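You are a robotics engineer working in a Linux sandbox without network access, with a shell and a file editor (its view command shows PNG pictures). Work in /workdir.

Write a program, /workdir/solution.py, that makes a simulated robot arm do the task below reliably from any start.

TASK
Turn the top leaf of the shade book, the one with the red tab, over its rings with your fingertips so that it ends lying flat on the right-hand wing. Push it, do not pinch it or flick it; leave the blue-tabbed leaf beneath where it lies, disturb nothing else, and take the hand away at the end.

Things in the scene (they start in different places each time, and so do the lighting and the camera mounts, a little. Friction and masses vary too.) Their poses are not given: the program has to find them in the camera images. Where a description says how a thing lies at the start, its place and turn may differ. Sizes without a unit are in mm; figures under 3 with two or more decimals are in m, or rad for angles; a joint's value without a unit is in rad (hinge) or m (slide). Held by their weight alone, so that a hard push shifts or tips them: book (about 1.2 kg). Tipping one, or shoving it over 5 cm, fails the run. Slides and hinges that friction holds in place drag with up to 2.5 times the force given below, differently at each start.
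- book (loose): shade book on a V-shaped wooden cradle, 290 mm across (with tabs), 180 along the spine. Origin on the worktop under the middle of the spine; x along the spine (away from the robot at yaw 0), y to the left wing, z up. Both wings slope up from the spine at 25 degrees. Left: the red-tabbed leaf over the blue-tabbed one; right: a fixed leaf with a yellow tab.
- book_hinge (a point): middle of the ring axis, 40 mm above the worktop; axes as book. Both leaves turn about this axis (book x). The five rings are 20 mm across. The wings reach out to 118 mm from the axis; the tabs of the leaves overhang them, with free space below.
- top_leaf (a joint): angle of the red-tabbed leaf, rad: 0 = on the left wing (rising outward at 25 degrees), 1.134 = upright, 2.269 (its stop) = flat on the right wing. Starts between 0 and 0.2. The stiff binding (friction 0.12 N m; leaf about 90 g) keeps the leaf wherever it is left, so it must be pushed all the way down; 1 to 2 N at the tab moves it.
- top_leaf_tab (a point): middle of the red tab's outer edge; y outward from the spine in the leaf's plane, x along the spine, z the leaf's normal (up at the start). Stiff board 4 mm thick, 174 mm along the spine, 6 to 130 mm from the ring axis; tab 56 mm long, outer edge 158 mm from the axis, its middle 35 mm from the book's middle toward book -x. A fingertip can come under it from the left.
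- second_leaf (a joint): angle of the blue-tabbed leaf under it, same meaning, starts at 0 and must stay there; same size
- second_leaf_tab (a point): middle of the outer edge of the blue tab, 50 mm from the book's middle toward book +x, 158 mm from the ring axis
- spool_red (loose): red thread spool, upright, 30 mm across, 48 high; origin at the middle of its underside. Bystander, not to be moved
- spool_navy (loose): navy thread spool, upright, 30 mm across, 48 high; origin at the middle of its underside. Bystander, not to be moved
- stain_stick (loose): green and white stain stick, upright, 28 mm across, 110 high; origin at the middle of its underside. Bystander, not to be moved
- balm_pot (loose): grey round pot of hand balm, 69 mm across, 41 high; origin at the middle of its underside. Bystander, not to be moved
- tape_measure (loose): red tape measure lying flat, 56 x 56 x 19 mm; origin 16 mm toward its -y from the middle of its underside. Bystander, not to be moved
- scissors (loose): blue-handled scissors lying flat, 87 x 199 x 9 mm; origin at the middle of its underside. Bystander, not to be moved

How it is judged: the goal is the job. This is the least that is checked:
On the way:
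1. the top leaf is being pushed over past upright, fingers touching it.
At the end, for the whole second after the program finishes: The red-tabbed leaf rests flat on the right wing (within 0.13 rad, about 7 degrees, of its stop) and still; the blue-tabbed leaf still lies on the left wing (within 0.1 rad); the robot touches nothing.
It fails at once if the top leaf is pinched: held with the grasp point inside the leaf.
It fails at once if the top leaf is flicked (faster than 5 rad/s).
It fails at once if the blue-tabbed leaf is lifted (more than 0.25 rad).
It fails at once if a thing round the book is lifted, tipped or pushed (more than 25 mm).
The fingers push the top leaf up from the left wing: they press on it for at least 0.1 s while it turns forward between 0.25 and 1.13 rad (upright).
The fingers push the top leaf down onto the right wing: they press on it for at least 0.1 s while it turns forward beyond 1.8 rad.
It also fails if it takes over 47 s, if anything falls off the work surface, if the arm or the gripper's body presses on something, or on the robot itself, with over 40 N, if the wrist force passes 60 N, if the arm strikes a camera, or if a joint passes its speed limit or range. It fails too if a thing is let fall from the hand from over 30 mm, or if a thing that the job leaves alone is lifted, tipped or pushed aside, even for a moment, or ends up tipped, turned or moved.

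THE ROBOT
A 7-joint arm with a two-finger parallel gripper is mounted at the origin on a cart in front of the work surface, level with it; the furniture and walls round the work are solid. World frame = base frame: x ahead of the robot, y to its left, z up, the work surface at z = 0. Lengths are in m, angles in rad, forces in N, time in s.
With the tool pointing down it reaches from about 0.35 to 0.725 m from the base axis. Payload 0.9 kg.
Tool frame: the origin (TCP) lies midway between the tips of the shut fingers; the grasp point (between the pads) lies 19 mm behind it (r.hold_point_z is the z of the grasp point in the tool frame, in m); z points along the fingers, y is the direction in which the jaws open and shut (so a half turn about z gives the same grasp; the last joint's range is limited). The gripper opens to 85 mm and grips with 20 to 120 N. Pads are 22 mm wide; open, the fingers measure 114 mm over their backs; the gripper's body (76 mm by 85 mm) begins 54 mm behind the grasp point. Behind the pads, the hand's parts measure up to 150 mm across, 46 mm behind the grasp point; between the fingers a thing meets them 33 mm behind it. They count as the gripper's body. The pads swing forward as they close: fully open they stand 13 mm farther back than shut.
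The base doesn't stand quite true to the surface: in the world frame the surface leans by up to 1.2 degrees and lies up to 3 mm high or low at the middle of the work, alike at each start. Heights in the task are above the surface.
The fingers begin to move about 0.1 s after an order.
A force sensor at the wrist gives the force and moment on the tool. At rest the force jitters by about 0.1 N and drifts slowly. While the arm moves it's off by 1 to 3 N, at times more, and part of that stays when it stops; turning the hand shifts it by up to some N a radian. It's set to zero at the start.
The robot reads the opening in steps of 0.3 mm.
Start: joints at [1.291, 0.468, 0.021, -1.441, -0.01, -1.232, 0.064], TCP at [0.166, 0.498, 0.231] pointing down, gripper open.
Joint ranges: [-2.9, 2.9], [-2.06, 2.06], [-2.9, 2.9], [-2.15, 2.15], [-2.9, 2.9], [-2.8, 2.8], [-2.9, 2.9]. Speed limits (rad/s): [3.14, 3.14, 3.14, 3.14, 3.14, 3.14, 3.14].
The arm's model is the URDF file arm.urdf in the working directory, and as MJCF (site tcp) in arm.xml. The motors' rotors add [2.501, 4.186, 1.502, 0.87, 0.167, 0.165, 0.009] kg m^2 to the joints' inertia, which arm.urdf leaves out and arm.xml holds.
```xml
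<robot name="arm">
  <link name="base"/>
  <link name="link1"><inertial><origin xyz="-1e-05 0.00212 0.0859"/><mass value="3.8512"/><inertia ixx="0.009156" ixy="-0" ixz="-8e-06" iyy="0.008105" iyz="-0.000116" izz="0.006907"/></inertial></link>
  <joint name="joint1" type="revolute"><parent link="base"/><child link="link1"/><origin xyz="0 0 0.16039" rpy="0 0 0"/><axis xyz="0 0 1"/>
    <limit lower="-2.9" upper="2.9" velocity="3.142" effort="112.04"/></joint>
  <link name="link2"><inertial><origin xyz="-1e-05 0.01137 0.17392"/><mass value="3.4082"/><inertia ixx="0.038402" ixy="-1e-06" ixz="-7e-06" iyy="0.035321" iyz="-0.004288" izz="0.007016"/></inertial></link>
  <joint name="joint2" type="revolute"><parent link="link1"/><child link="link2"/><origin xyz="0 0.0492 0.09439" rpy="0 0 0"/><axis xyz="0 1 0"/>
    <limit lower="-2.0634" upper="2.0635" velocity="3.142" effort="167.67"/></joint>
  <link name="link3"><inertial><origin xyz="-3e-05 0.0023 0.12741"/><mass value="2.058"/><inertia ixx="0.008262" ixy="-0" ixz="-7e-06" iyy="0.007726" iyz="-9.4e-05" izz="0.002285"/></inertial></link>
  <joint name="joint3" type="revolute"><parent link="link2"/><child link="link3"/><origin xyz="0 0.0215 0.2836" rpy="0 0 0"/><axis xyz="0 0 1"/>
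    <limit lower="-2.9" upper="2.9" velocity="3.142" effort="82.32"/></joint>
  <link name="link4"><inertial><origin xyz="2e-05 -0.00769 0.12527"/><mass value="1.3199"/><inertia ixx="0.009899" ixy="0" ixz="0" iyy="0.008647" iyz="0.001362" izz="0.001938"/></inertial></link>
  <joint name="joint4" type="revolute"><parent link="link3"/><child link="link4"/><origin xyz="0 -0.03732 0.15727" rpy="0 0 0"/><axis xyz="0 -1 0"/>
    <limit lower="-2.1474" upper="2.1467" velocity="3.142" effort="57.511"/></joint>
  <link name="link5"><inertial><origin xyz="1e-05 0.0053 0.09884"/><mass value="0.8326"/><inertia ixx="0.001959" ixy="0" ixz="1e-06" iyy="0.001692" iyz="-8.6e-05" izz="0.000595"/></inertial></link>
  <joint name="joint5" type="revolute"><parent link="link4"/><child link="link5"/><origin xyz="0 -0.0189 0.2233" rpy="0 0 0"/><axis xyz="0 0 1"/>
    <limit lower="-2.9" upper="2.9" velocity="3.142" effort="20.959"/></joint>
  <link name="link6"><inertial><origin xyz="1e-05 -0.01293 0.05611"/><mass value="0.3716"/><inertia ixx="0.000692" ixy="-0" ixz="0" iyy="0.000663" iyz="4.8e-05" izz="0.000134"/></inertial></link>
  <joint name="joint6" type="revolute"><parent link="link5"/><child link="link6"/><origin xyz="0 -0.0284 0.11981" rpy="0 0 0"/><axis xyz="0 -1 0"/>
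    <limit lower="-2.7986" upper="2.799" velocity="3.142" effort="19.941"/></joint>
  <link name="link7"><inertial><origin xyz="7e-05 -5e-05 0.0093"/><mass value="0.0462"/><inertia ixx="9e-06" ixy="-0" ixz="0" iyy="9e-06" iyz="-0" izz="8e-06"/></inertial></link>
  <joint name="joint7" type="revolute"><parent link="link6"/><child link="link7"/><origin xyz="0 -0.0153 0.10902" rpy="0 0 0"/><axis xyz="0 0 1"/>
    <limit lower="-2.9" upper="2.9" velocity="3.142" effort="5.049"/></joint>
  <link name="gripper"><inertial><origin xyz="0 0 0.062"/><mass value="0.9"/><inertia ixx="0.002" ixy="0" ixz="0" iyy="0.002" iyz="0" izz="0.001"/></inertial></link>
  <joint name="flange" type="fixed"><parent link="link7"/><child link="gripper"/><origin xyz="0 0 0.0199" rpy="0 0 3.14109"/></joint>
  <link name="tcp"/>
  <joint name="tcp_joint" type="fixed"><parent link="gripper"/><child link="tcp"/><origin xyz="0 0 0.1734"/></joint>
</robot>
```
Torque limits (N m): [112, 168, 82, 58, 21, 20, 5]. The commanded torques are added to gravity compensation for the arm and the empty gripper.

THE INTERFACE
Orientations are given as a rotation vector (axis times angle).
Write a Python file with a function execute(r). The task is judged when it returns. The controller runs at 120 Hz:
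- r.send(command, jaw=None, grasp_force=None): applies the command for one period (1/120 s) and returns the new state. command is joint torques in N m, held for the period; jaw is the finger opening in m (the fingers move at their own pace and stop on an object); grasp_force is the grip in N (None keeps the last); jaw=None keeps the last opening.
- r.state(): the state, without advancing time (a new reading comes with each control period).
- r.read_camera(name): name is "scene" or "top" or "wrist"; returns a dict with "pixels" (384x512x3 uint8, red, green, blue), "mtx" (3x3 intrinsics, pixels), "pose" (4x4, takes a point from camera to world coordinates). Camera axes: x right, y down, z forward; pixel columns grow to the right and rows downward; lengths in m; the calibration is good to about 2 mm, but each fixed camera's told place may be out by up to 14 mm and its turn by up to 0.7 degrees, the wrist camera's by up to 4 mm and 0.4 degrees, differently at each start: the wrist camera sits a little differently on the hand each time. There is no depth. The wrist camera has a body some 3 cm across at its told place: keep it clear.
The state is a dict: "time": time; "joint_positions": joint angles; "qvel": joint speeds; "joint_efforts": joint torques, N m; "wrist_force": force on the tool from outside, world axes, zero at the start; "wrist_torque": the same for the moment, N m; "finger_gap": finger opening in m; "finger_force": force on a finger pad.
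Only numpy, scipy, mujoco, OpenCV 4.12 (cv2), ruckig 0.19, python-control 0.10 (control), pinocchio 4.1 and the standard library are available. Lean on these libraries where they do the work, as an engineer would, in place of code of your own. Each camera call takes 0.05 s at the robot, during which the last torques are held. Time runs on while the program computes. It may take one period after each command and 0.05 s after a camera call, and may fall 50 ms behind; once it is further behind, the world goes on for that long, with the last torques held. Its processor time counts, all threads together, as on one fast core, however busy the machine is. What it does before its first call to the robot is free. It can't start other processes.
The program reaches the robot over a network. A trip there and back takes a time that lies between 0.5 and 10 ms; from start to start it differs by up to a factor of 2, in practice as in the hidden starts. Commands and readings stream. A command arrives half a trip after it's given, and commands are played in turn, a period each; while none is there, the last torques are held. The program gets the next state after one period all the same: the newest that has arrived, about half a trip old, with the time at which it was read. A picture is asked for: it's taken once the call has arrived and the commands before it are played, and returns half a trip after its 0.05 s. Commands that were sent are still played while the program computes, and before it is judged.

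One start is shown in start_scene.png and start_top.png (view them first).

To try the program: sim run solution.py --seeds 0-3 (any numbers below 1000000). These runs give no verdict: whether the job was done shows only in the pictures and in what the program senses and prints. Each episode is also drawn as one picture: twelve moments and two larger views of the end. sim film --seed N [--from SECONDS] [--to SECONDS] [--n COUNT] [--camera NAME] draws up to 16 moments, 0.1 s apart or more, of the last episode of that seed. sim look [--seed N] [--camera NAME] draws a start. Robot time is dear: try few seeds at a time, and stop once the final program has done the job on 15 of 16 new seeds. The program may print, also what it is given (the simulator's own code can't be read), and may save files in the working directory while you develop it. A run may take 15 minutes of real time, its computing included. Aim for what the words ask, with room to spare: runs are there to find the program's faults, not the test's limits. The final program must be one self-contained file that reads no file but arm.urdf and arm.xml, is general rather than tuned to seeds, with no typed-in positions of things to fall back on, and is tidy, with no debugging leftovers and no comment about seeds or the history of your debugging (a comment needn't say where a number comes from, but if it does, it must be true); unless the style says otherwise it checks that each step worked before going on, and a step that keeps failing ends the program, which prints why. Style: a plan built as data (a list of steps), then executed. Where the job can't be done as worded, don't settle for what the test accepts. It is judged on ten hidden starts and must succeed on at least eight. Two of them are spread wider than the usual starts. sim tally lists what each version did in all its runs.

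View /workdir/start_scene.png

View /workdir/start_top.png

```bash
cd /workdir; ls -la; cat arm.xml; sim --help; sim look --help; sim run --help; nproc
```

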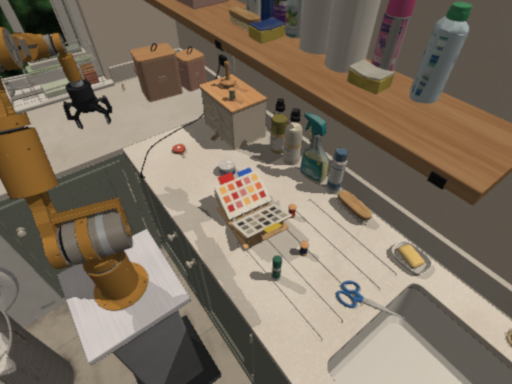

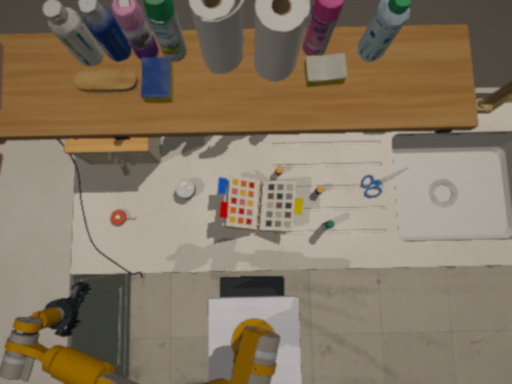

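```text
total 520
drwxr-xr-x  3 agent agent   4096 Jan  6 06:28 .
drwxr-xr-x 23 root  root    4096 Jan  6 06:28 ..
-rw-r--r--  1 agent agent   3454 Jan  1  1970 arm.urdf
-rw-r--r--  1 agent agent   2388 Jan  1  1970 arm.xml
drwxr-xr-x  2 agent agent   4096 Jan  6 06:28 pics
-rw-r--r--  1 agent agent 268564 Jan  1  1970 start_scene.png
-rw-r--r--  1 agent agent 239027 Jan  1  1970 start_top.png
<mujoco model="arm">
  <compiler angle="radian" eulerseq="XYZ"/>
  <worldbody>
    <body name="link1" pos="0 0 0.16039" euler="0 0 0">
      <joint name="joint1" axis="0 0 1" range="-2.9 2.9" armature="2.5"/>
      <inertial pos="-1e-05 0.00212 0.0859" mass="3.8512" fullinertia="0.009156 0.008105 0.006907 -0 -8e-06 -0.000116"/>
      <body name="link2" pos="0 0.0492 0.09439" euler="0 0 0">
        <joint name="joint2" axis="0 1 0" range="-2.0634 2.0635" armature="4.19"/>
        <inertial pos="-1e-05 0.01137 0.17392" mass="3.4082" fullinertia="0.038402 0.035321 0.007016 -1e-06 -7e-06 -0.004288"/>
        <body name="link3" pos="0 0.0215 0.2836" euler="0 0 0">
          <joint name="joint3" axis="0 0 1" range="-2.9 2.9" armature="1.5"/>
          <inertial pos="-3e-05 0.0023 0.12741" mass="2.058" fullinertia="0.008262 0.007726 0.002285 -0 -7e-06 -9.4e-05"/>
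          <body name="link4" pos="0 -0.03732 0.15727" euler="0 0 0">
            <joint name="joint4" axis="0 -1 0" range="-2.1474 2.1467" armature="0.87"/>
            <inertial pos="2e-05 -0.00769 0.12527" mass="1.3199" fullinertia="0.009899 0.008647 0.001938 0 0 0.001362"/>
            <body name="link5" pos="0 -0.0189 0.2233" euler="0 0 0">
              <joint name="joint5" axis="0 0 1" range="-2.9 2.9" armature="0.167"/>
              <inertial pos="1e-05 0.0053 0.09884" mass="0.8326" fullinertia="0.001959 0.001692 0.000595 0 1e-06 -8.6e-05"/>
              <body name="link6" pos="0 -0.0284 0.11981" euler="0 0 0">
                <joint name="joint6" axis="0 -1 0" range="-2.7986 2.799" armature="0.165"/>
                <inertial pos="1e-05 -0.01293 0.05611" mass="0.3716" fullinertia="0.000692 0.000663 0.000134 -0 0 4.8e-05"/>
                <body name="link7" pos="0 -0.0153 0.10902" euler="0 0 0">
                  <joint name="joint7" axis="0 0 1" range="-2.9 2.9" armature="0.00859"/>
                  <inertial pos="7e-05 -5e-05 0.0093" mass="0.0462" fullinertia="9e-06 9e-06 8e-06 -0 0 -0"/>
                  <body name="gripper" pos="0 0 0.0199" euler="0 0 3.14109">
                    <inertial pos="0 0 0.062" mass="0.9" diaginertia="0.002 0.002 0.001"/>
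                    <site name="tcp" pos="0 0 0.1734"/>
                  </body>
                </body>
              </body>
            </body>
          </body>
        </body>
      </body>
    </body>
  </worldbody>
</mujoco>usage: sim [-h] {run,look,film,tally} ...

positional arguments:
  {run,look,film,tally}

options:
  -h, --help            show this help message and exit
usage: sim look [-h] [--seed SEED] [--camera CAMERA]

options:
  -h, --help       show this help message and exit
  --seed SEED
  --camera CAMERA
usage: sim run [-h] [--seeds SEEDS] [--film] program

positional arguments:
  program

options:
  -h, --help     show this help message and exit
  --seeds SEEDS
  --film
4
```

```bash
cd /workdir; for s in 0 1 2 3 4 5; do sim look --seed $s --camera top; sim look --seed $s --camera scene; done; sim look --seed 0 --camera wrist; ls pics; python -c "
import cv2;print(cv2.imread('start_top.png').shape)"
```

```text
picture: /workdir/pics/look_1.png
picture: /workdir/pics/look_2.png
picture: /workdir/pics/look_3.png
picture: /workdir/pics/look_4.png
picture: /workdir/pics/look_5.png
picture: /workdir/pics/look_6.png
picture: /workdir/pics/look_7.png
picture: /workdir/pics/look_8.png
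picture: /workdir/pics/look_9.png
picture: /workdir/pics/look_10.png
picture: /workdir/pics/look_11.png
picture: /workdir/pics/look_12.png
picture: /workdir/pics/look_13.png
look_1.png
look_10.png
look_11.png
look_12.png
look_13.png
look_2.png
look_3.png
look_4.png
look_5.png
look_6.png
look_7.png
look_8.png
look_9.png
(384, 512, 3)
```

```bash
cd /workdir; python -c "
import cv2,numpy as np
I=[cv2.imread(f'pics/look_{i}.png') for i in range(1,14)]
print([i.shape for i in I])
t=I[0:12:2];s=I[1:12:2]
cv2.imwrite('m_top.png',np.vstack([np.hstack(t[:3]),np.hstack(t[3:])]))
cv2.imwrite('m_sc.png',np.vstack([np.hstack(s[:3]),np.hstack(s[3:])]))
"
```

View /workdir/m_top.png

View /workdir/m_sc.png

View /workdir/pics/look_13.png

```text
[(384, 512, 3), (384, 512, 3), (384, 512, 3), (384, 512, 3), (384, 512, 3), (384, 512, 3), (384, 512, 3), (384, 512, 3), (384, 512, 3), (384, 512, 3), (384, 512, 3), (384, 512, 3), (384, 512, 3)]
```

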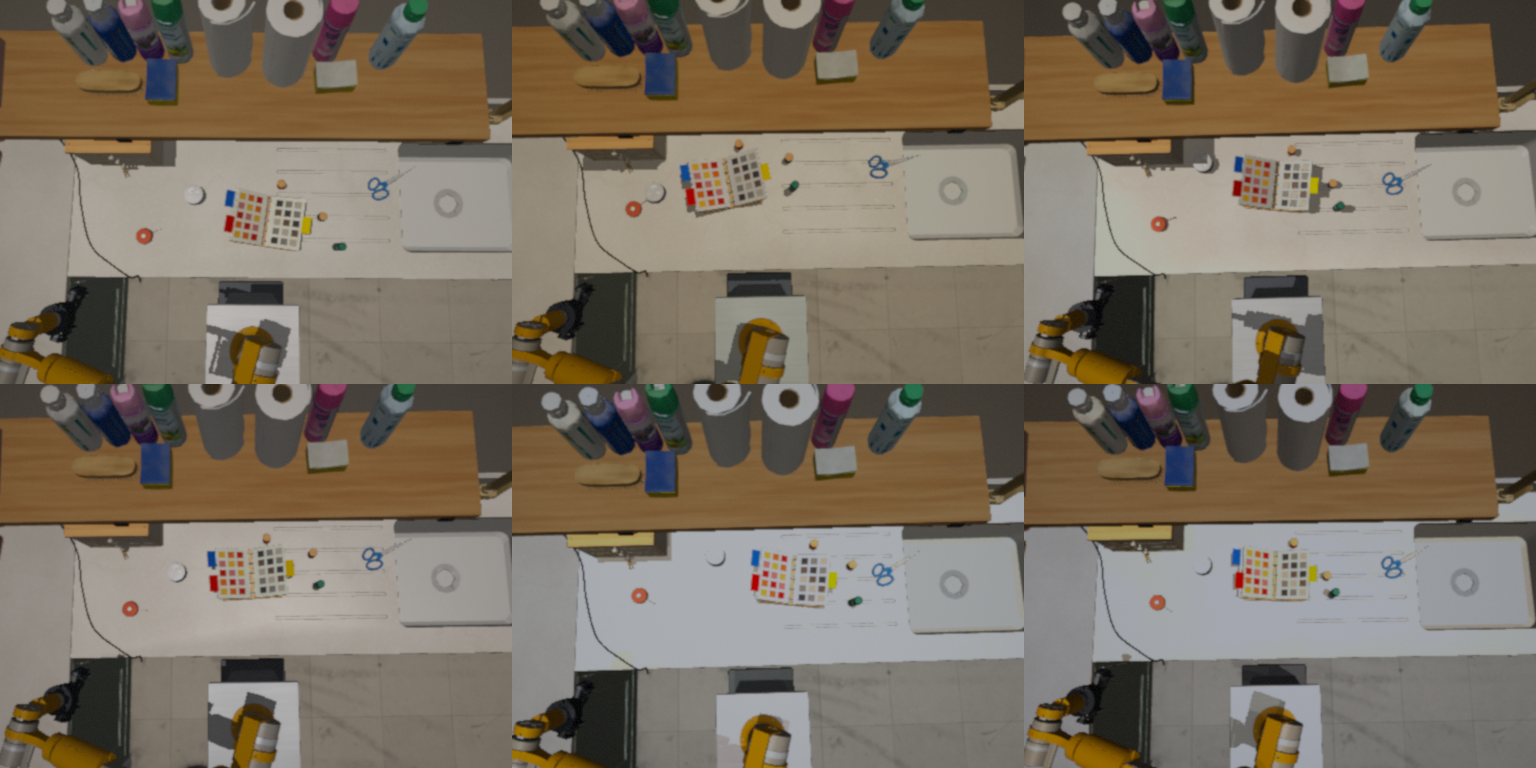

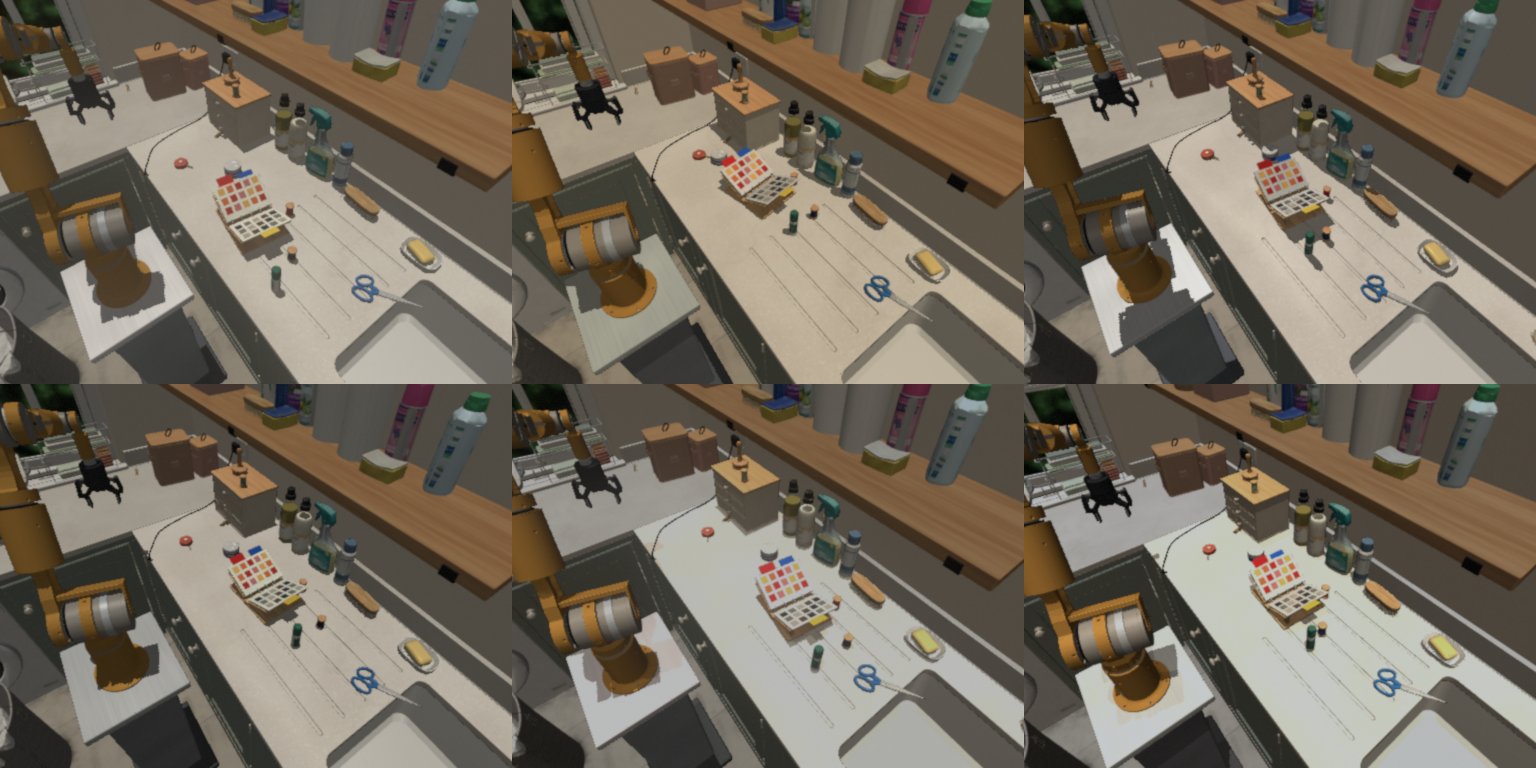

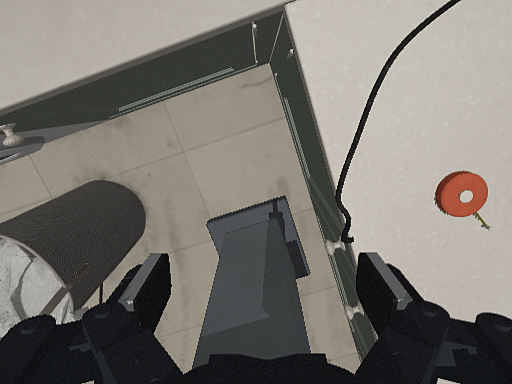

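```bash
cd /workdir; mkdir -p d; cat > probe.py <<'E'
import numpy as np, pickle, mujoco
def execute(r):
    np.set_printoptions(precision=4,suppress=True)
    s=r.state(); print(s, r.hold_point_z, [a for a in dir(r) if a[0]!='_'])
    m=mujoco.MjModel.from_xml_path('arm.xml'); d=mujoco.MjData(m); d.qpos[:]=s['joint_positions']; mujoco.mj_forward(m,d)
    T=np.eye(4);T[:3,:3]=d.site_xmat[0].reshape(3,3);T[:3,3]=d.site_xpos[0];print(T)
    out={}
    for c in ['scene','top','wrist']:
        out[c]=r.read_camera(c); print(c,out[c]['mtx'],out[c]['pose'],sep='\n')
    print(np.linalg.inv(T)@out['wrist']['pose'])
    pickle.dump(out,open('d/probe.pkl','wb'))
    for i in range(120):
        s=r.send(np.zeros(7),jaw=0.0)
        if i%20==0: print(s['time'],s['finger_gap'],s['joint_positions'])
    out['w2']=r.read_camera('wrist');out['s2']=r.read_camera('scene')
    pickle.dump(out,open('d/probe.pkl','wb'))
E
sim run probe.py --seeds 0
```

```text
seed 0: ran (2.58 s)
  peaks (forces smoothed over 0.04 s; joint_speed as a share of its limit): {'wrist_N': 0.1, 'joint_speed': 0.0}
  printed:
    {'time': 0.0, 'joint_positions': array([ 1.2914,  0.469 ,  0.0206, -1.4421, -0.0097, -1.2321,  0.0644]), 'qvel': array([-0.0012, -0.0005, -0.001 , -0.    ,  0.0006,  0.0018,  0.0002]), 'joint_efforts': array([  0.0067, -21.2166,  -0.8898,   8.2701,  -0.4816,   0.0153,
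             0.0035]), 'wrist_force': array([0., 0., 0.]), 'wrist_torque': array([-0.0039, -0.0025, -0.0059]), 'finger_force': 0.0, 'finger_gap': 0.08554199999999999} -0.0187 ['MotionError', 'hold_point_z', 'read_camera', 'send', 'state']
    [[ 0.3162  0.9487 -0.0006  0.1659]
     [ 0.9487 -0.3162 -0.0014  0.4977]
     [-0.0015 -0.0001 -1.      0.2307]
     [ 0.      0.      0.      1.    ]]
    scene
    [[319.155    0.     258.8872]
     [  0.     319.155  188.8346]
     [  0.       0.       1.    ]]
    [[ 0.7988 -0.4446  0.4053  0.0558]
     [-0.6011 -0.5625  0.5676 -0.6332]
     [-0.0244 -0.6971 -0.7166  0.8955]
     [ 0.      0.      0.      1.    ]]
    top
    [[393.6575   0.     248.1013]
     [  0.     393.6575 193.3113]
     [  0.       0.       1.    ]]
    [[-0.0031 -0.9902  0.1397  0.3479]
     [-0.9999  0.0015 -0.0115  0.0341]
     [ 0.0112 -0.1397 -0.9901  1.4104]
     [ 0.      0.      0.      1.    ]]
    wrist
    [[316.4646   0.     259.4584]
     [  0.     316.4646 191.7163]
     [  0.       0.       1.    ]]
    [[ 0.949  -0.3015 -0.0919  0.1892]
     [-0.3152 -0.9076 -0.2773  0.5688]
     [ 0.0002  0.2921 -0.9564  0.3728]
     [ 0.      0.      0.      1.    ]]
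    [[ 0.001  -0.9568 -0.2907  0.0746]
     [ 1.      0.0009  0.0005 -0.0003]
     [-0.0003 -0.2907  0.9568 -0.1422]
     [ 0.      0.      0.      1.    ]]
    0.175 0.08554199999999999 [ 1.2914  0.4691  0.0205 -1.4421 -0.0096 -1.232   0.0644]
    0.3417 0.077592 [ 1.2914  0.469   0.0205 -1.4421 -0.0097 -1.232   0.0644]
    0.5083 0.05406 [ 1.2914  0.469   0.0205 -1.4421 -0.0097 -1.232   0.0644]
    0.675 0.028301999999999997 [ 1.2914  0.469   0.0206 -1.4421 -0.0097 -1.232   0.0644]
    0.8417 0.0022259999999999997 [ 1.2914  0.469   0.0206 -1.4421 -0.0097 -1.232   0.0644]
    1.0083 0.0 [ 1.2914  0.469   0.0206 -1.4421 -0.0097 -1.232   0.0644]
seed 0 drawn, picture: /workdir/pics/film_1_0.png
1 run
```

```bash
cd /workdir; python -c "
import cv2,pickle,numpy as np
o=pickle.load(open('d/probe.pkl','rb'))
for k in ['scene','top','w2']:
    cv2.imwrite(f'd/{k}.png',cv2.resize(o[k]['pixels'][:,:,::-1],None,fx=3,fy=3,interpolation=cv2.INTER_CUBIC))
"
```

View /workdir/d/scene.png

View /workdir/d/top.png

View /workdir/d/w2.png

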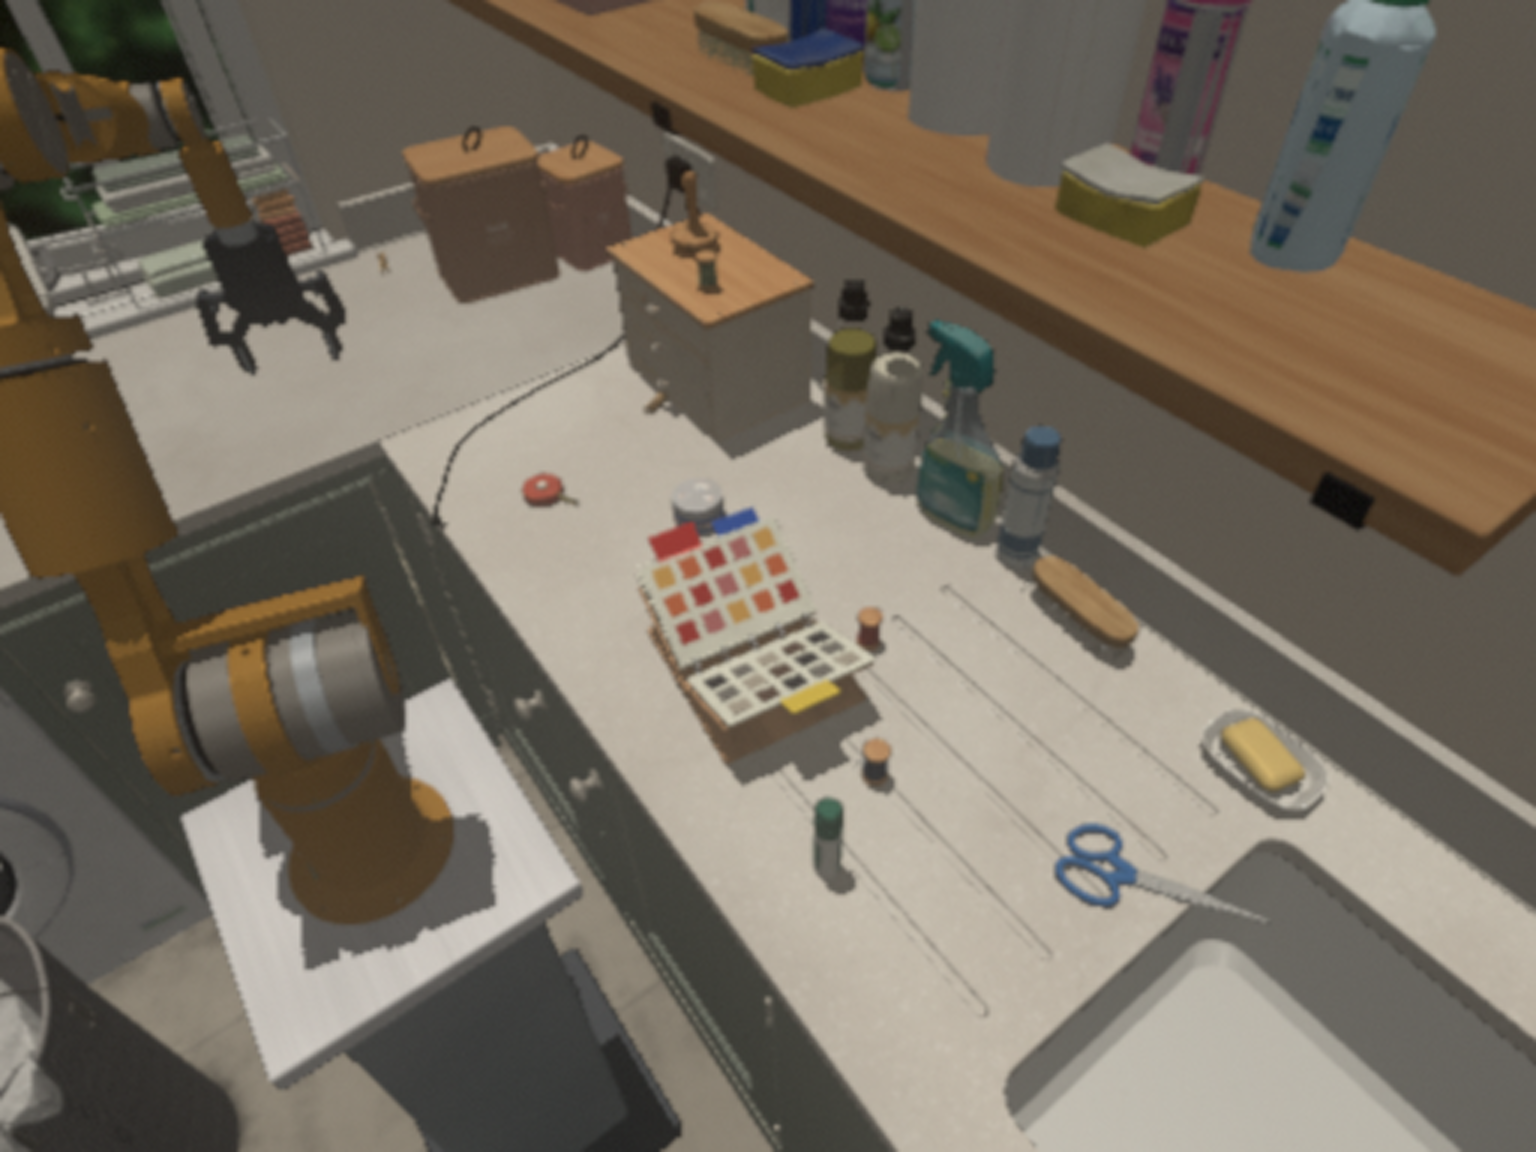

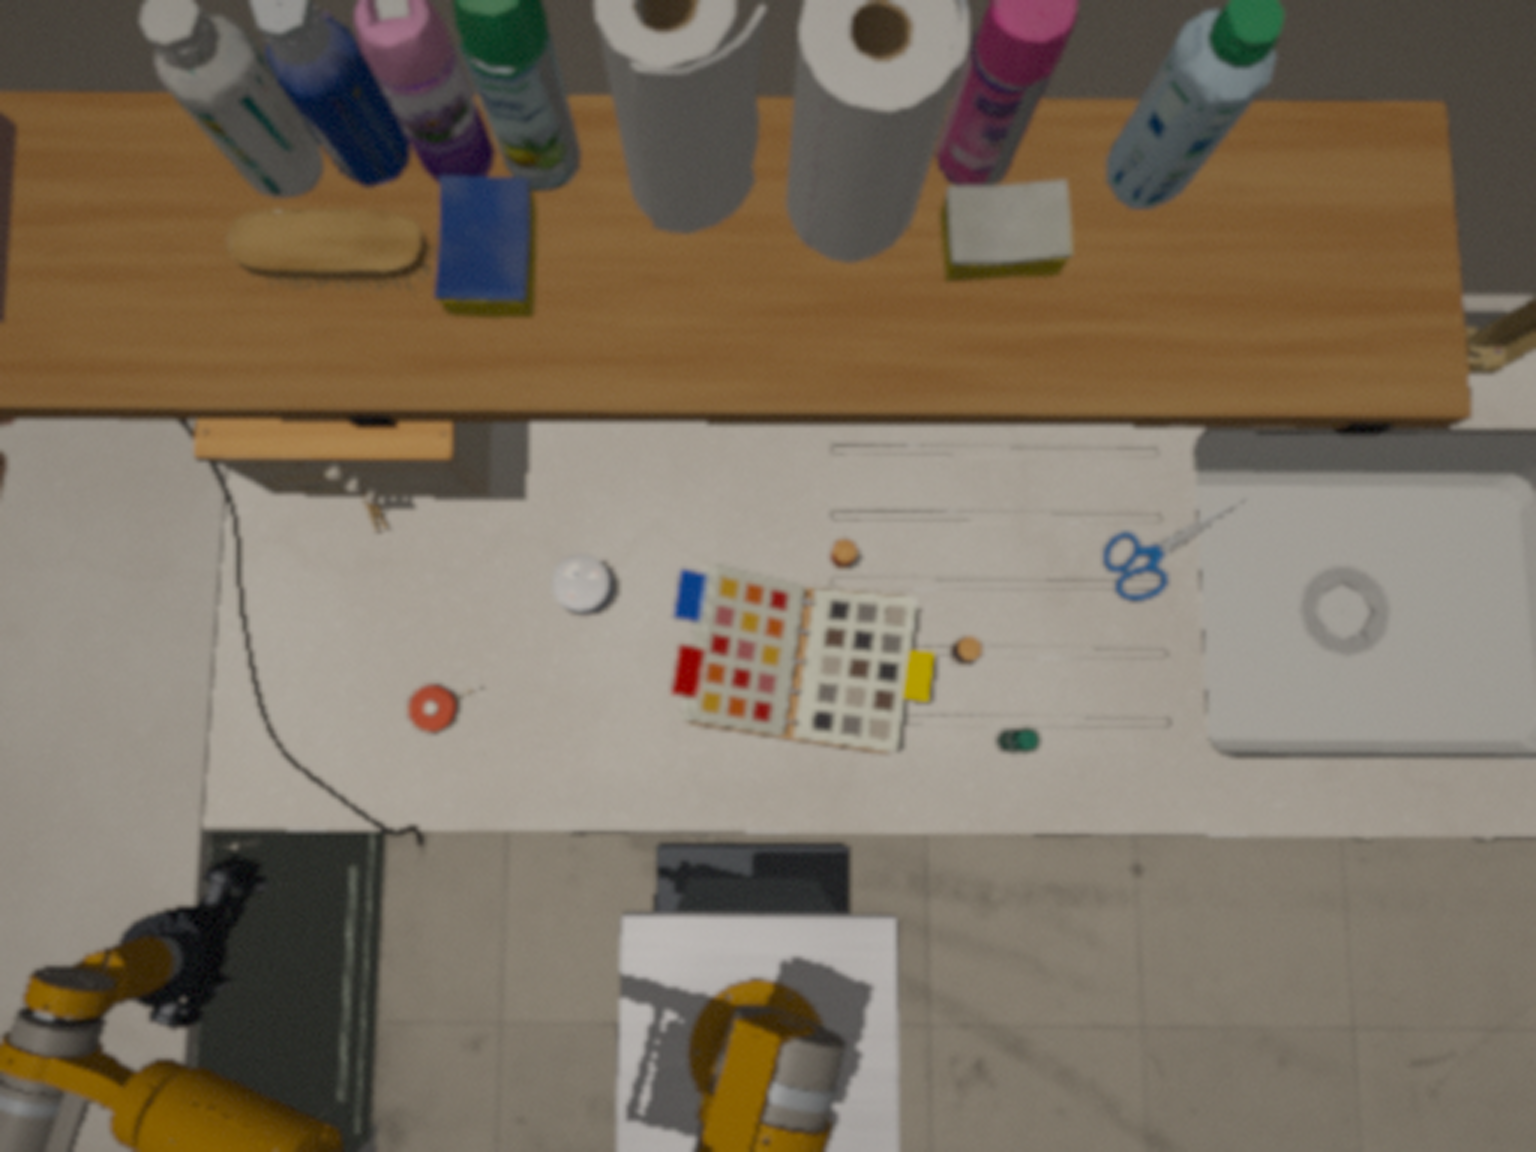

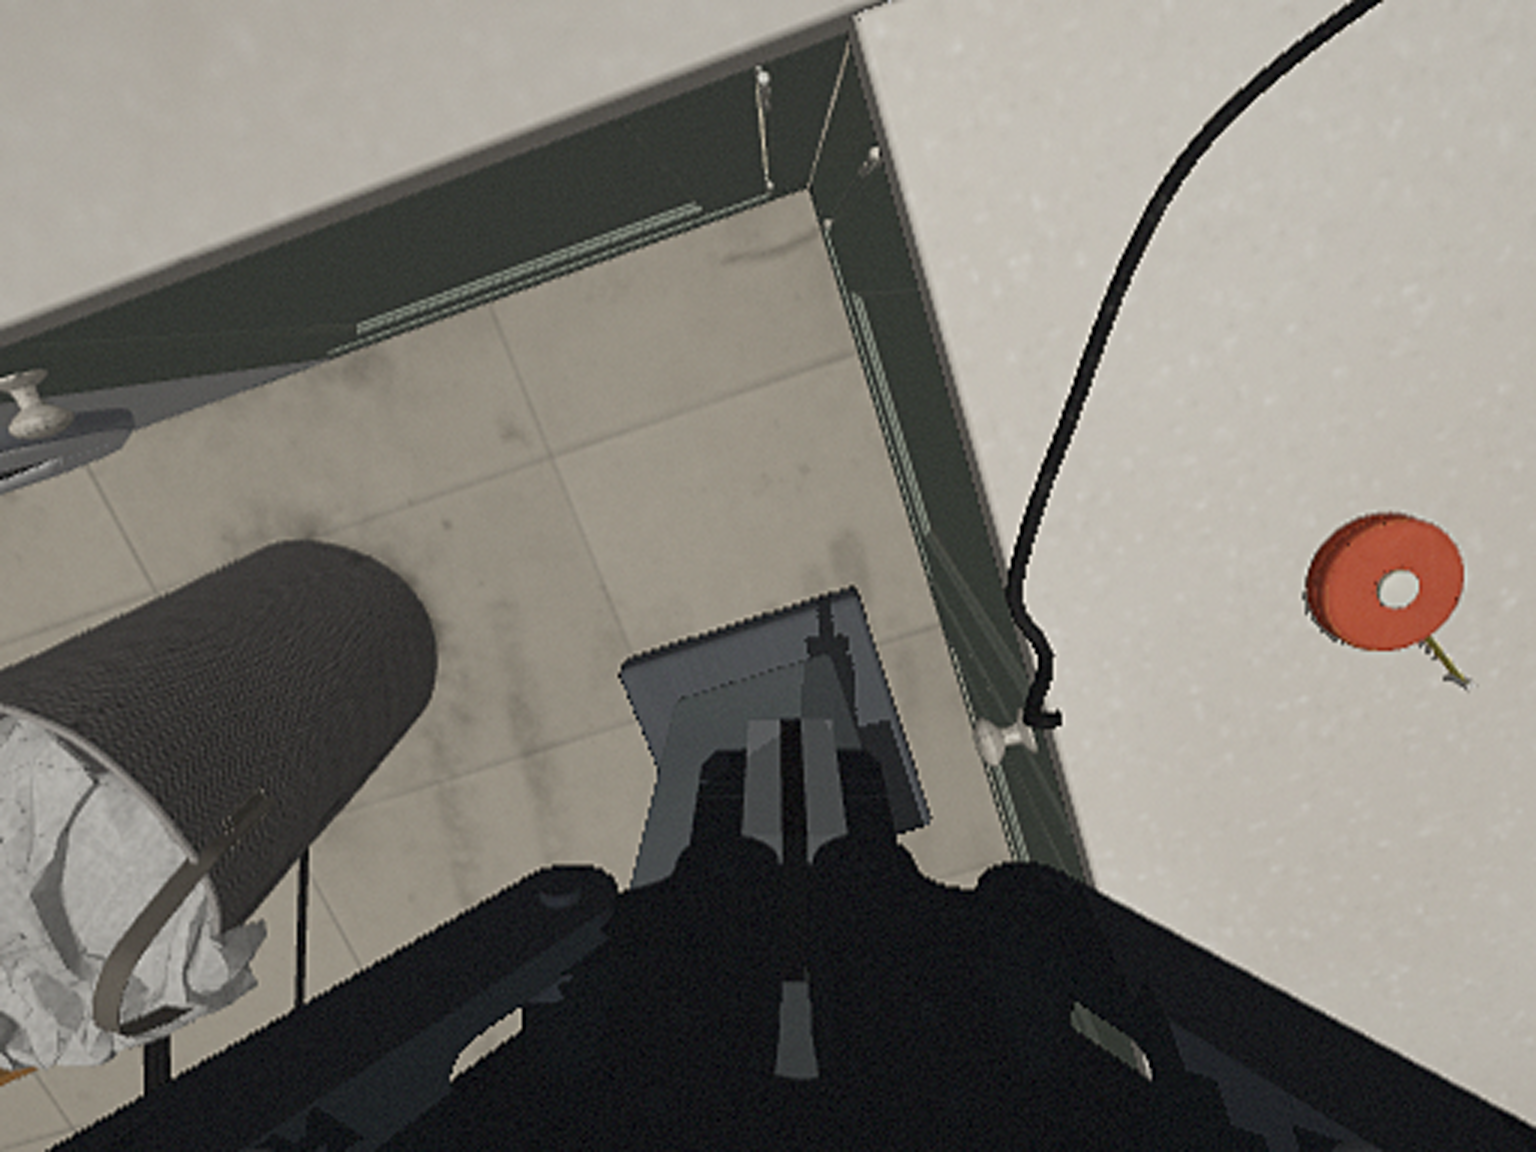

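```bash
cd /workdir; cat > tri.py <<'E'
import cv2,pickle,numpy as np
np.set_printoptions(precision=3,suppress=True)
o=pickle.load(open('d/probe.pkl','rb'))
def ray(c,uv):
    uv=(np.array(uv)+.5)/3-.5
    d=o[c]['pose'][:3,:3]@np.linalg.solve(o[c]['mtx'],[*uv,1]);return o[c]['pose'][:3,3],d/np.linalg.norm(d)
def tri(a,b):
    A=0;B=0
    for p,d in (ray('scene',a),ray('top',b)):
        P=np.eye(3)-np.outer(d,d);A=A+P;B=B+P@p
    return np.linalg.solve(A,B)
for n,a,b in [('shelf top corner',(1482,540),(1468,415)),('bracket',(1342,500),(1362,428)),('br2',(660,115),(374,420)),('box top',(710,320),(452,458)),('box top2',(608,250),(196,458)),('box bot',(733,457),(490,495)),('red',(675,541),(687,671)),('blue',(735,521),(690,595)),('yel',(810,697),(921,676)),('stick',(829,808),(1026,740)),('balm',(697,494),(580,584))]:
    print(n,tri(a,b))
E
python tri.py
```

```text
shelf top corner [ 0.61  -0.555  0.501]
bracket [ 0.604 -0.479  0.482]
br2 [0.604 0.321 0.491]
box top [0.644 0.323 0.219]
box top2 [0.644 0.59  0.211]
box bot [ 0.663  0.332 -0.031]
red [0.427 0.084 0.125]
blue [0.512 0.083 0.109]
yel [ 0.423 -0.174  0.102]
stick [ 0.354 -0.287  0.109]
balm [0.534 0.211 0.051]
```

```bash
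cd /workdir; cat > core.py <<'E'
import cv2
import mujoco
import numpy as np
from ruckig import InputParameter, Ruckig, Trajectory
from scipy.interpolate import CubicSpline
from scipy.optimize import least_squares
from scipy.spatial.transform import Rotation

cv2.setNumThreads(1)
DT = 1 / 120

# The book, in its own frame (x along the spine, y to the left wing, z up).
HINGE_HEIGHT = 0.040
WING_SLOPE = np.radians(25)
LEAF_STOP = 2.269
BOARD_EDGE = 0.130
TAB_EDGE = 0.158
TAB_LENGTH = 0.056
HALF_THICKNESS = 0.002
TAB_MIDDLE = {"red": -0.035, "blue": 0.050, "yellow": 0.0}

WRIST_TO_TIP = 0.302


class StepFailed(Exception):
    """A step did not do what it should have."""


def transform(rotation, position):
    pose = np.eye(4)
    pose[:3, :3], pose[:3, 3] = rotation, position
    return pose


def apply(pose, points):
    return points @ pose[:3, :3].T + pose[:3, 3]


def turn(axis, angle):
    return Rotation.from_euler(axis, angle).as_matrix()


def timed_move(start, goal, speed, acceleration):
    """Positions, speeds and accelerations of a jerk-limited move, one row a period."""
    n = len(start)
    request, trajectory = InputParameter(n), Trajectory(n)
    request.current_position, request.target_position = list(start), list(goal)
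    request.max_velocity = [speed] * n
    request.max_acceleration = [acceleration] * n
    request.max_jerk = [5 * acceleration] * n
    request.synchronization = Synchronization.Phase
    Ruckig(n).calculate(request, trajectory)
    for t in np.arange(DT, trajectory.duration + DT, DT):
        yield np.array(trajectory.at_time(min(t, trajectory.duration)))

from ruckig import Synchronization

class Arm:
    """Kinematics and a computed-torque joint servo."""

    BANDWIDTH = np.array([18, 18, 18, 20, 22, 22, 28.0])
    INTEGRAL_RATE = 4.0
    INTEGRAL_LIMIT = np.array([6, 6, 4, 4, 1.5, 1.5, 0.5])
    FRICTION = np.zeros(7)

    def __init__(self, robot):
        self.robot = robot
        self.model = mujoco.MjModel.from_xml_path("arm.xml")
        self.data = mujoco.MjData(self.model)
        self.inertia = np.zeros((7, 7))
        self.jacobian = np.zeros((6, 7))
        self.state = robot.state()
        self.target = np.array(self.state["joint_positions"])
        self.integral = np.zeros(7)
        self.log = []

    def tool_pose(self, q):
        self.data.qpos[:] = q
        mujoco.mj_kinematics(self.model, self.data)
        return transform(self.data.site_xmat[0].reshape(3, 3), self.data.site_xpos[0])

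    def solve(self, pose, seed):
        """Joint angles for a tool pose, near the seed and with the elbow up."""
        q = seed.copy()
        low, high = self.model.jnt_range.T
        for _ in range(80):
            now = self.tool_pose(q)
            error = np.r_[pose[:3, 3] - now[:3, 3],
                          cv2.Rodrigues(pose[:3, :3] @ now[:3, :3].T)[0].ravel(), -q[2]]
            if np.abs(error).max() < 1e-5:
                if np.all((q > low + 0.05) & (q < high - 0.05)):
                    return q
                break
            mujoco.mj_comPos(self.model, self.data)
            mujoco.mj_jacSite(self.model, self.data, self.jacobian[:3], self.jacobian[3:], 0)
            jacobian = np.vstack([self.jacobian, np.eye(7)[2]])
            step = np.linalg.solve(jacobian.T @ jacobian + 1e-5 * np.eye(7), jacobian.T @ error)
            q += step * min(1.0, 0.3 / np.abs(step).max())
        raise StepFailed(f"the tool cannot reach {np.round(pose[:3, 3], 3)}")

    def servo(self, q, speed=np.zeros(7), acceleration=np.zeros(7)):
        measured, measured_speed = self.state["joint_positions"], self.state["qvel"]
        self.data.qpos[:], self.data.qvel[:] = measured, speed
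        mujoco.mj_forward(self.model, self.data)
        mujoco.mj_fullM(self.model, self.inertia, self.data.qM)
        spring = self.inertia @ (self.BANDWIDTH ** 2 * (q - measured))
        damper = self.inertia @ (1.6 * self.BANDWIDTH * (speed - measured_speed))
        self.integral = np.clip(self.integral + self.INTEGRAL_RATE * DT * spring,
                                -self.INTEGRAL_LIMIT, self.INTEGRAL_LIMIT)
        torque = (self.inertia @ acceleration + self.data.qfrc_bias + spring + damper + self.integral
                  + self.FRICTION * np.tanh(speed / 0.02))
        self.target = q
        self.log.append(np.r_[self.state["time"], q, speed, acceleration, measured, measured_speed, torque, self.state["wrist_force"]])
        self.state = self.robot.send(torque, jaw=0.0)

    def hold(self, seconds):
        for _ in range(round(seconds / DT)):
            self.servo(self.target)

    def move(self, pose, speed=1.2):
        for sample in timed_move(self.target, self.solve(pose, self.target), speed, 2.5):
            self.servo(*sample)

    def photograph(self, camera):
        self.state = self.robot.send(np.zeros(7))
        picture = self.robot.read_camera(camera)
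        self.state = self.robot.state()
        return picture
E
sed -i 's/^        self.inertia = np.zeros((7, 7))/        self.model.opt.gravity[:] = 0\n&/' core.py
cat > t1.py <<'E'
import pickle,time
def blobs(pic,colour):
    h,s,v=cv2.split(cv2.cvtColor(pic['pixels'],cv2.COLOR_RGB2HSV))
    h=h.astype(int)
    c={'red':0,'blue':111,'yellow':26}[colour]
    m=(np.abs((h-c+90)%180-90)<7)&(s>170)&(v>50)
    n,l,st,ce=cv2.connectedComponentsWithStats(m.astype(np.uint8))
    out=[]
    for i in range(1,n):
        if 40<st[i,4]<250:
            d=pic['pose'][:3,:3]@np.linalg.solve(pic['mtx'],[*ce[i],1]);p=pic['pose'][:3,3]
            out.append(p+d*(0.11-p[2])/d[2])
    return out
def look(target,yaw,tilt,dist,mount,wx=0.45):
    best=None
    for lean in np.radians(np.arange(-30,41,1)):
        R=turn('y',-lean)@turn('x',-tilt)@turn('z',yaw)@np.diag([1,-1,-1.])
        aim=apply(mount,dist*np.array([0,-0.19,1]))
        p=target-R@aim
        w=p-R[:,2]*WRIST_TO_TIP
        if best is None or abs(w[0]-wx)<best[0]: best=(abs(w[0]-wx),transform(R,p))
    return best[1]
def execute(r):
    arm=Arm(r)
    pics={c:arm.photograph(c) for c in ['top','scene','wrist']}
    mount=np.linalg.inv(arm.tool_pose(arm.target))@pics['wrist']['pose']
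    R,Y=min(((a,b) for a in blobs(pics['top'],'red') for b in blobs(pics['top'],'yellow')),key=lambda ab:np.linalg.norm(ab[0]-ab[1]-[-.035,.26,0]))
    c=(R+Y)/2+[.0175,0,-.01];print(R,Y)
    for n,a in dict(A=(c,0,0,.26),C=(c,-np.pi/2,0,.3),B=(R+[.03,0,0],-np.pi/2,.8,.24)).items():
        P=look(*a,mount);print(P[:3,3])
        arm.move(P);arm.hold(.4);pics[n]=arm.photograph('wrist');pics[n+'s']=arm.photograph('scene');print(arm.target.round(2),arm.state['time'])
    pickle.dump((pics,np.array(arm.log)),open(f'd/v_{c[0]:.3f}.pkl','wb'))
E
cat core.py t1.py > try1.py
cat > fake.py <<'E'
import mujoco,numpy as np,pickle,try1
class R:
    def __init__(s):
        s.m=mujoco.MjModel.from_xml_path('arm.xml');s.m.opt.gravity[:]=0;s.m.opt.timestep=1/480;s.d=mujoco.MjData(s.m);s.d.qpos[:]=[1.291, 0.468, 0.021, -1.441, -0.01, -1.232, 0.064];s.u=[np.zeros(7)]*2;s.o=pickle.load(open('d/probe.pkl','rb'))
    def state(s): return dict(time=s.d.time,joint_positions=s.d.qpos.copy(),qvel=s.d.qvel.copy(),wrist_force=np.zeros(3))
    def send(s,u,jaw=None):
        s.u.append(u);s.d.qfrc_applied[:]=s.u.pop(0);mujoco.mj_step(s.m,s.d,4);return s.state()
    def read_camera(s,c): return s.o[c]
try1.execute(R())
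E
python fake.py; python -c "
import pickle,glob,numpy as np
p,l=pickle.load(open(glob.glob('d/v_*')[0],'rb'));print(np.abs(l[:,1:8]-l[:,22:29]).max(0))"; rm d/v_*
```

```text
[0.43154815 0.08266202 0.11      ] [ 0.42533084 -0.17209926  0.11      ]
[ 0.41566925 -0.04497708  0.22653833]
Traceback (most recent call last):
  File "/workdir/fake.py", line 9, in <module>
    try1.execute(R())
    ~~~~~~~~~~~~^^^^^
  File "/workdir/try1.py", line 160, in execute
    arm.move(P);arm.hold(.4);pics[n]=arm.photograph('wrist');pics[n+'s']=arm.photograph('scene');print(arm.target.round(2),arm.state['time'])
    ~~~~~~~~^^^
  File "/workdir/try1.py", line 123, in move
    self.servo(*sample)
    ~~~~~~~~~~^^^^^^^^^
  File "/workdir/try1.py", line 106, in servo
    mujoco.mj_fullM(self.model, self.inertia, self.data.qM)
    ~~~~~~~~~~~~~~~^^^^^^^^^^^^^^^^^^^^^^^^^^^^^^^^^^^^^^^^
TypeError: mj_fullM(): incompatible function arguments. The following argument types are supported:
    1. (m: mujoco._structs.MjModel, d: mujoco._structs.MjData, dst: typing.Annotated[numpy.typing.NDArray[numpy.float64], "[m, n]", "flags.writeable", "flags.c_contiguous"]) -> None

Invoked with: <mujoco._structs.MjModel object at 0x7fd2d55081f0>, array([[0., 0., 0., 0., 0., 0., 0.],
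       [0., 0., 0., 0., 0., 0., 0.],
       [0., 0., 0., 0., 0., 0., 0.],
       [0., 0., 0., 0., 0., 0., 0.],
       [0., 0., 0., 0., 0., 0., 0.],
       [0., 0., 0., 0., 0., 0., 0.],
       [0., 0., 0., 0., 0., 0., 0.]]), array([ 3.36038335e+00,  5.66191392e+00, -1.07388743e-01,  1.85940219e+00,
        8.39773061e-02,  4.84727531e-01,  1.22490482e+00,  9.12351944e-03,
       -3.29254547e-01,  4.74740910e-03,  2.03387272e-01, -2.15807130e-02,
        7.97229762e-02,  2.35572343e-02,  9.67146899e-02,  2.02294105e-01,
       -2.87714147e-03,  5.98022768e-02,  1.82571517e-02,  1.79394190e-02,
        6.65836924e-03,  9.59800034e-03, -2.48286948e-07,  3.35418133e-04,
        9.00725442e-06, -8.98158652e-04, -2.94080336e-07, -1.00630217e-03])
Traceback (most recent call last):
  File "<string>", line 3, in <module>
    p,l=pickle.load(open(glob.glob('d/v_*')[0],'rb'));print(np.abs(l[:,1:8]-l[:,22:29]).max(0))
                         ~~~~~~~~~~~~~~~~~~^^^
IndexError: list index out of range
rm: cannot remove 'd/v_*': No such file or directory
```

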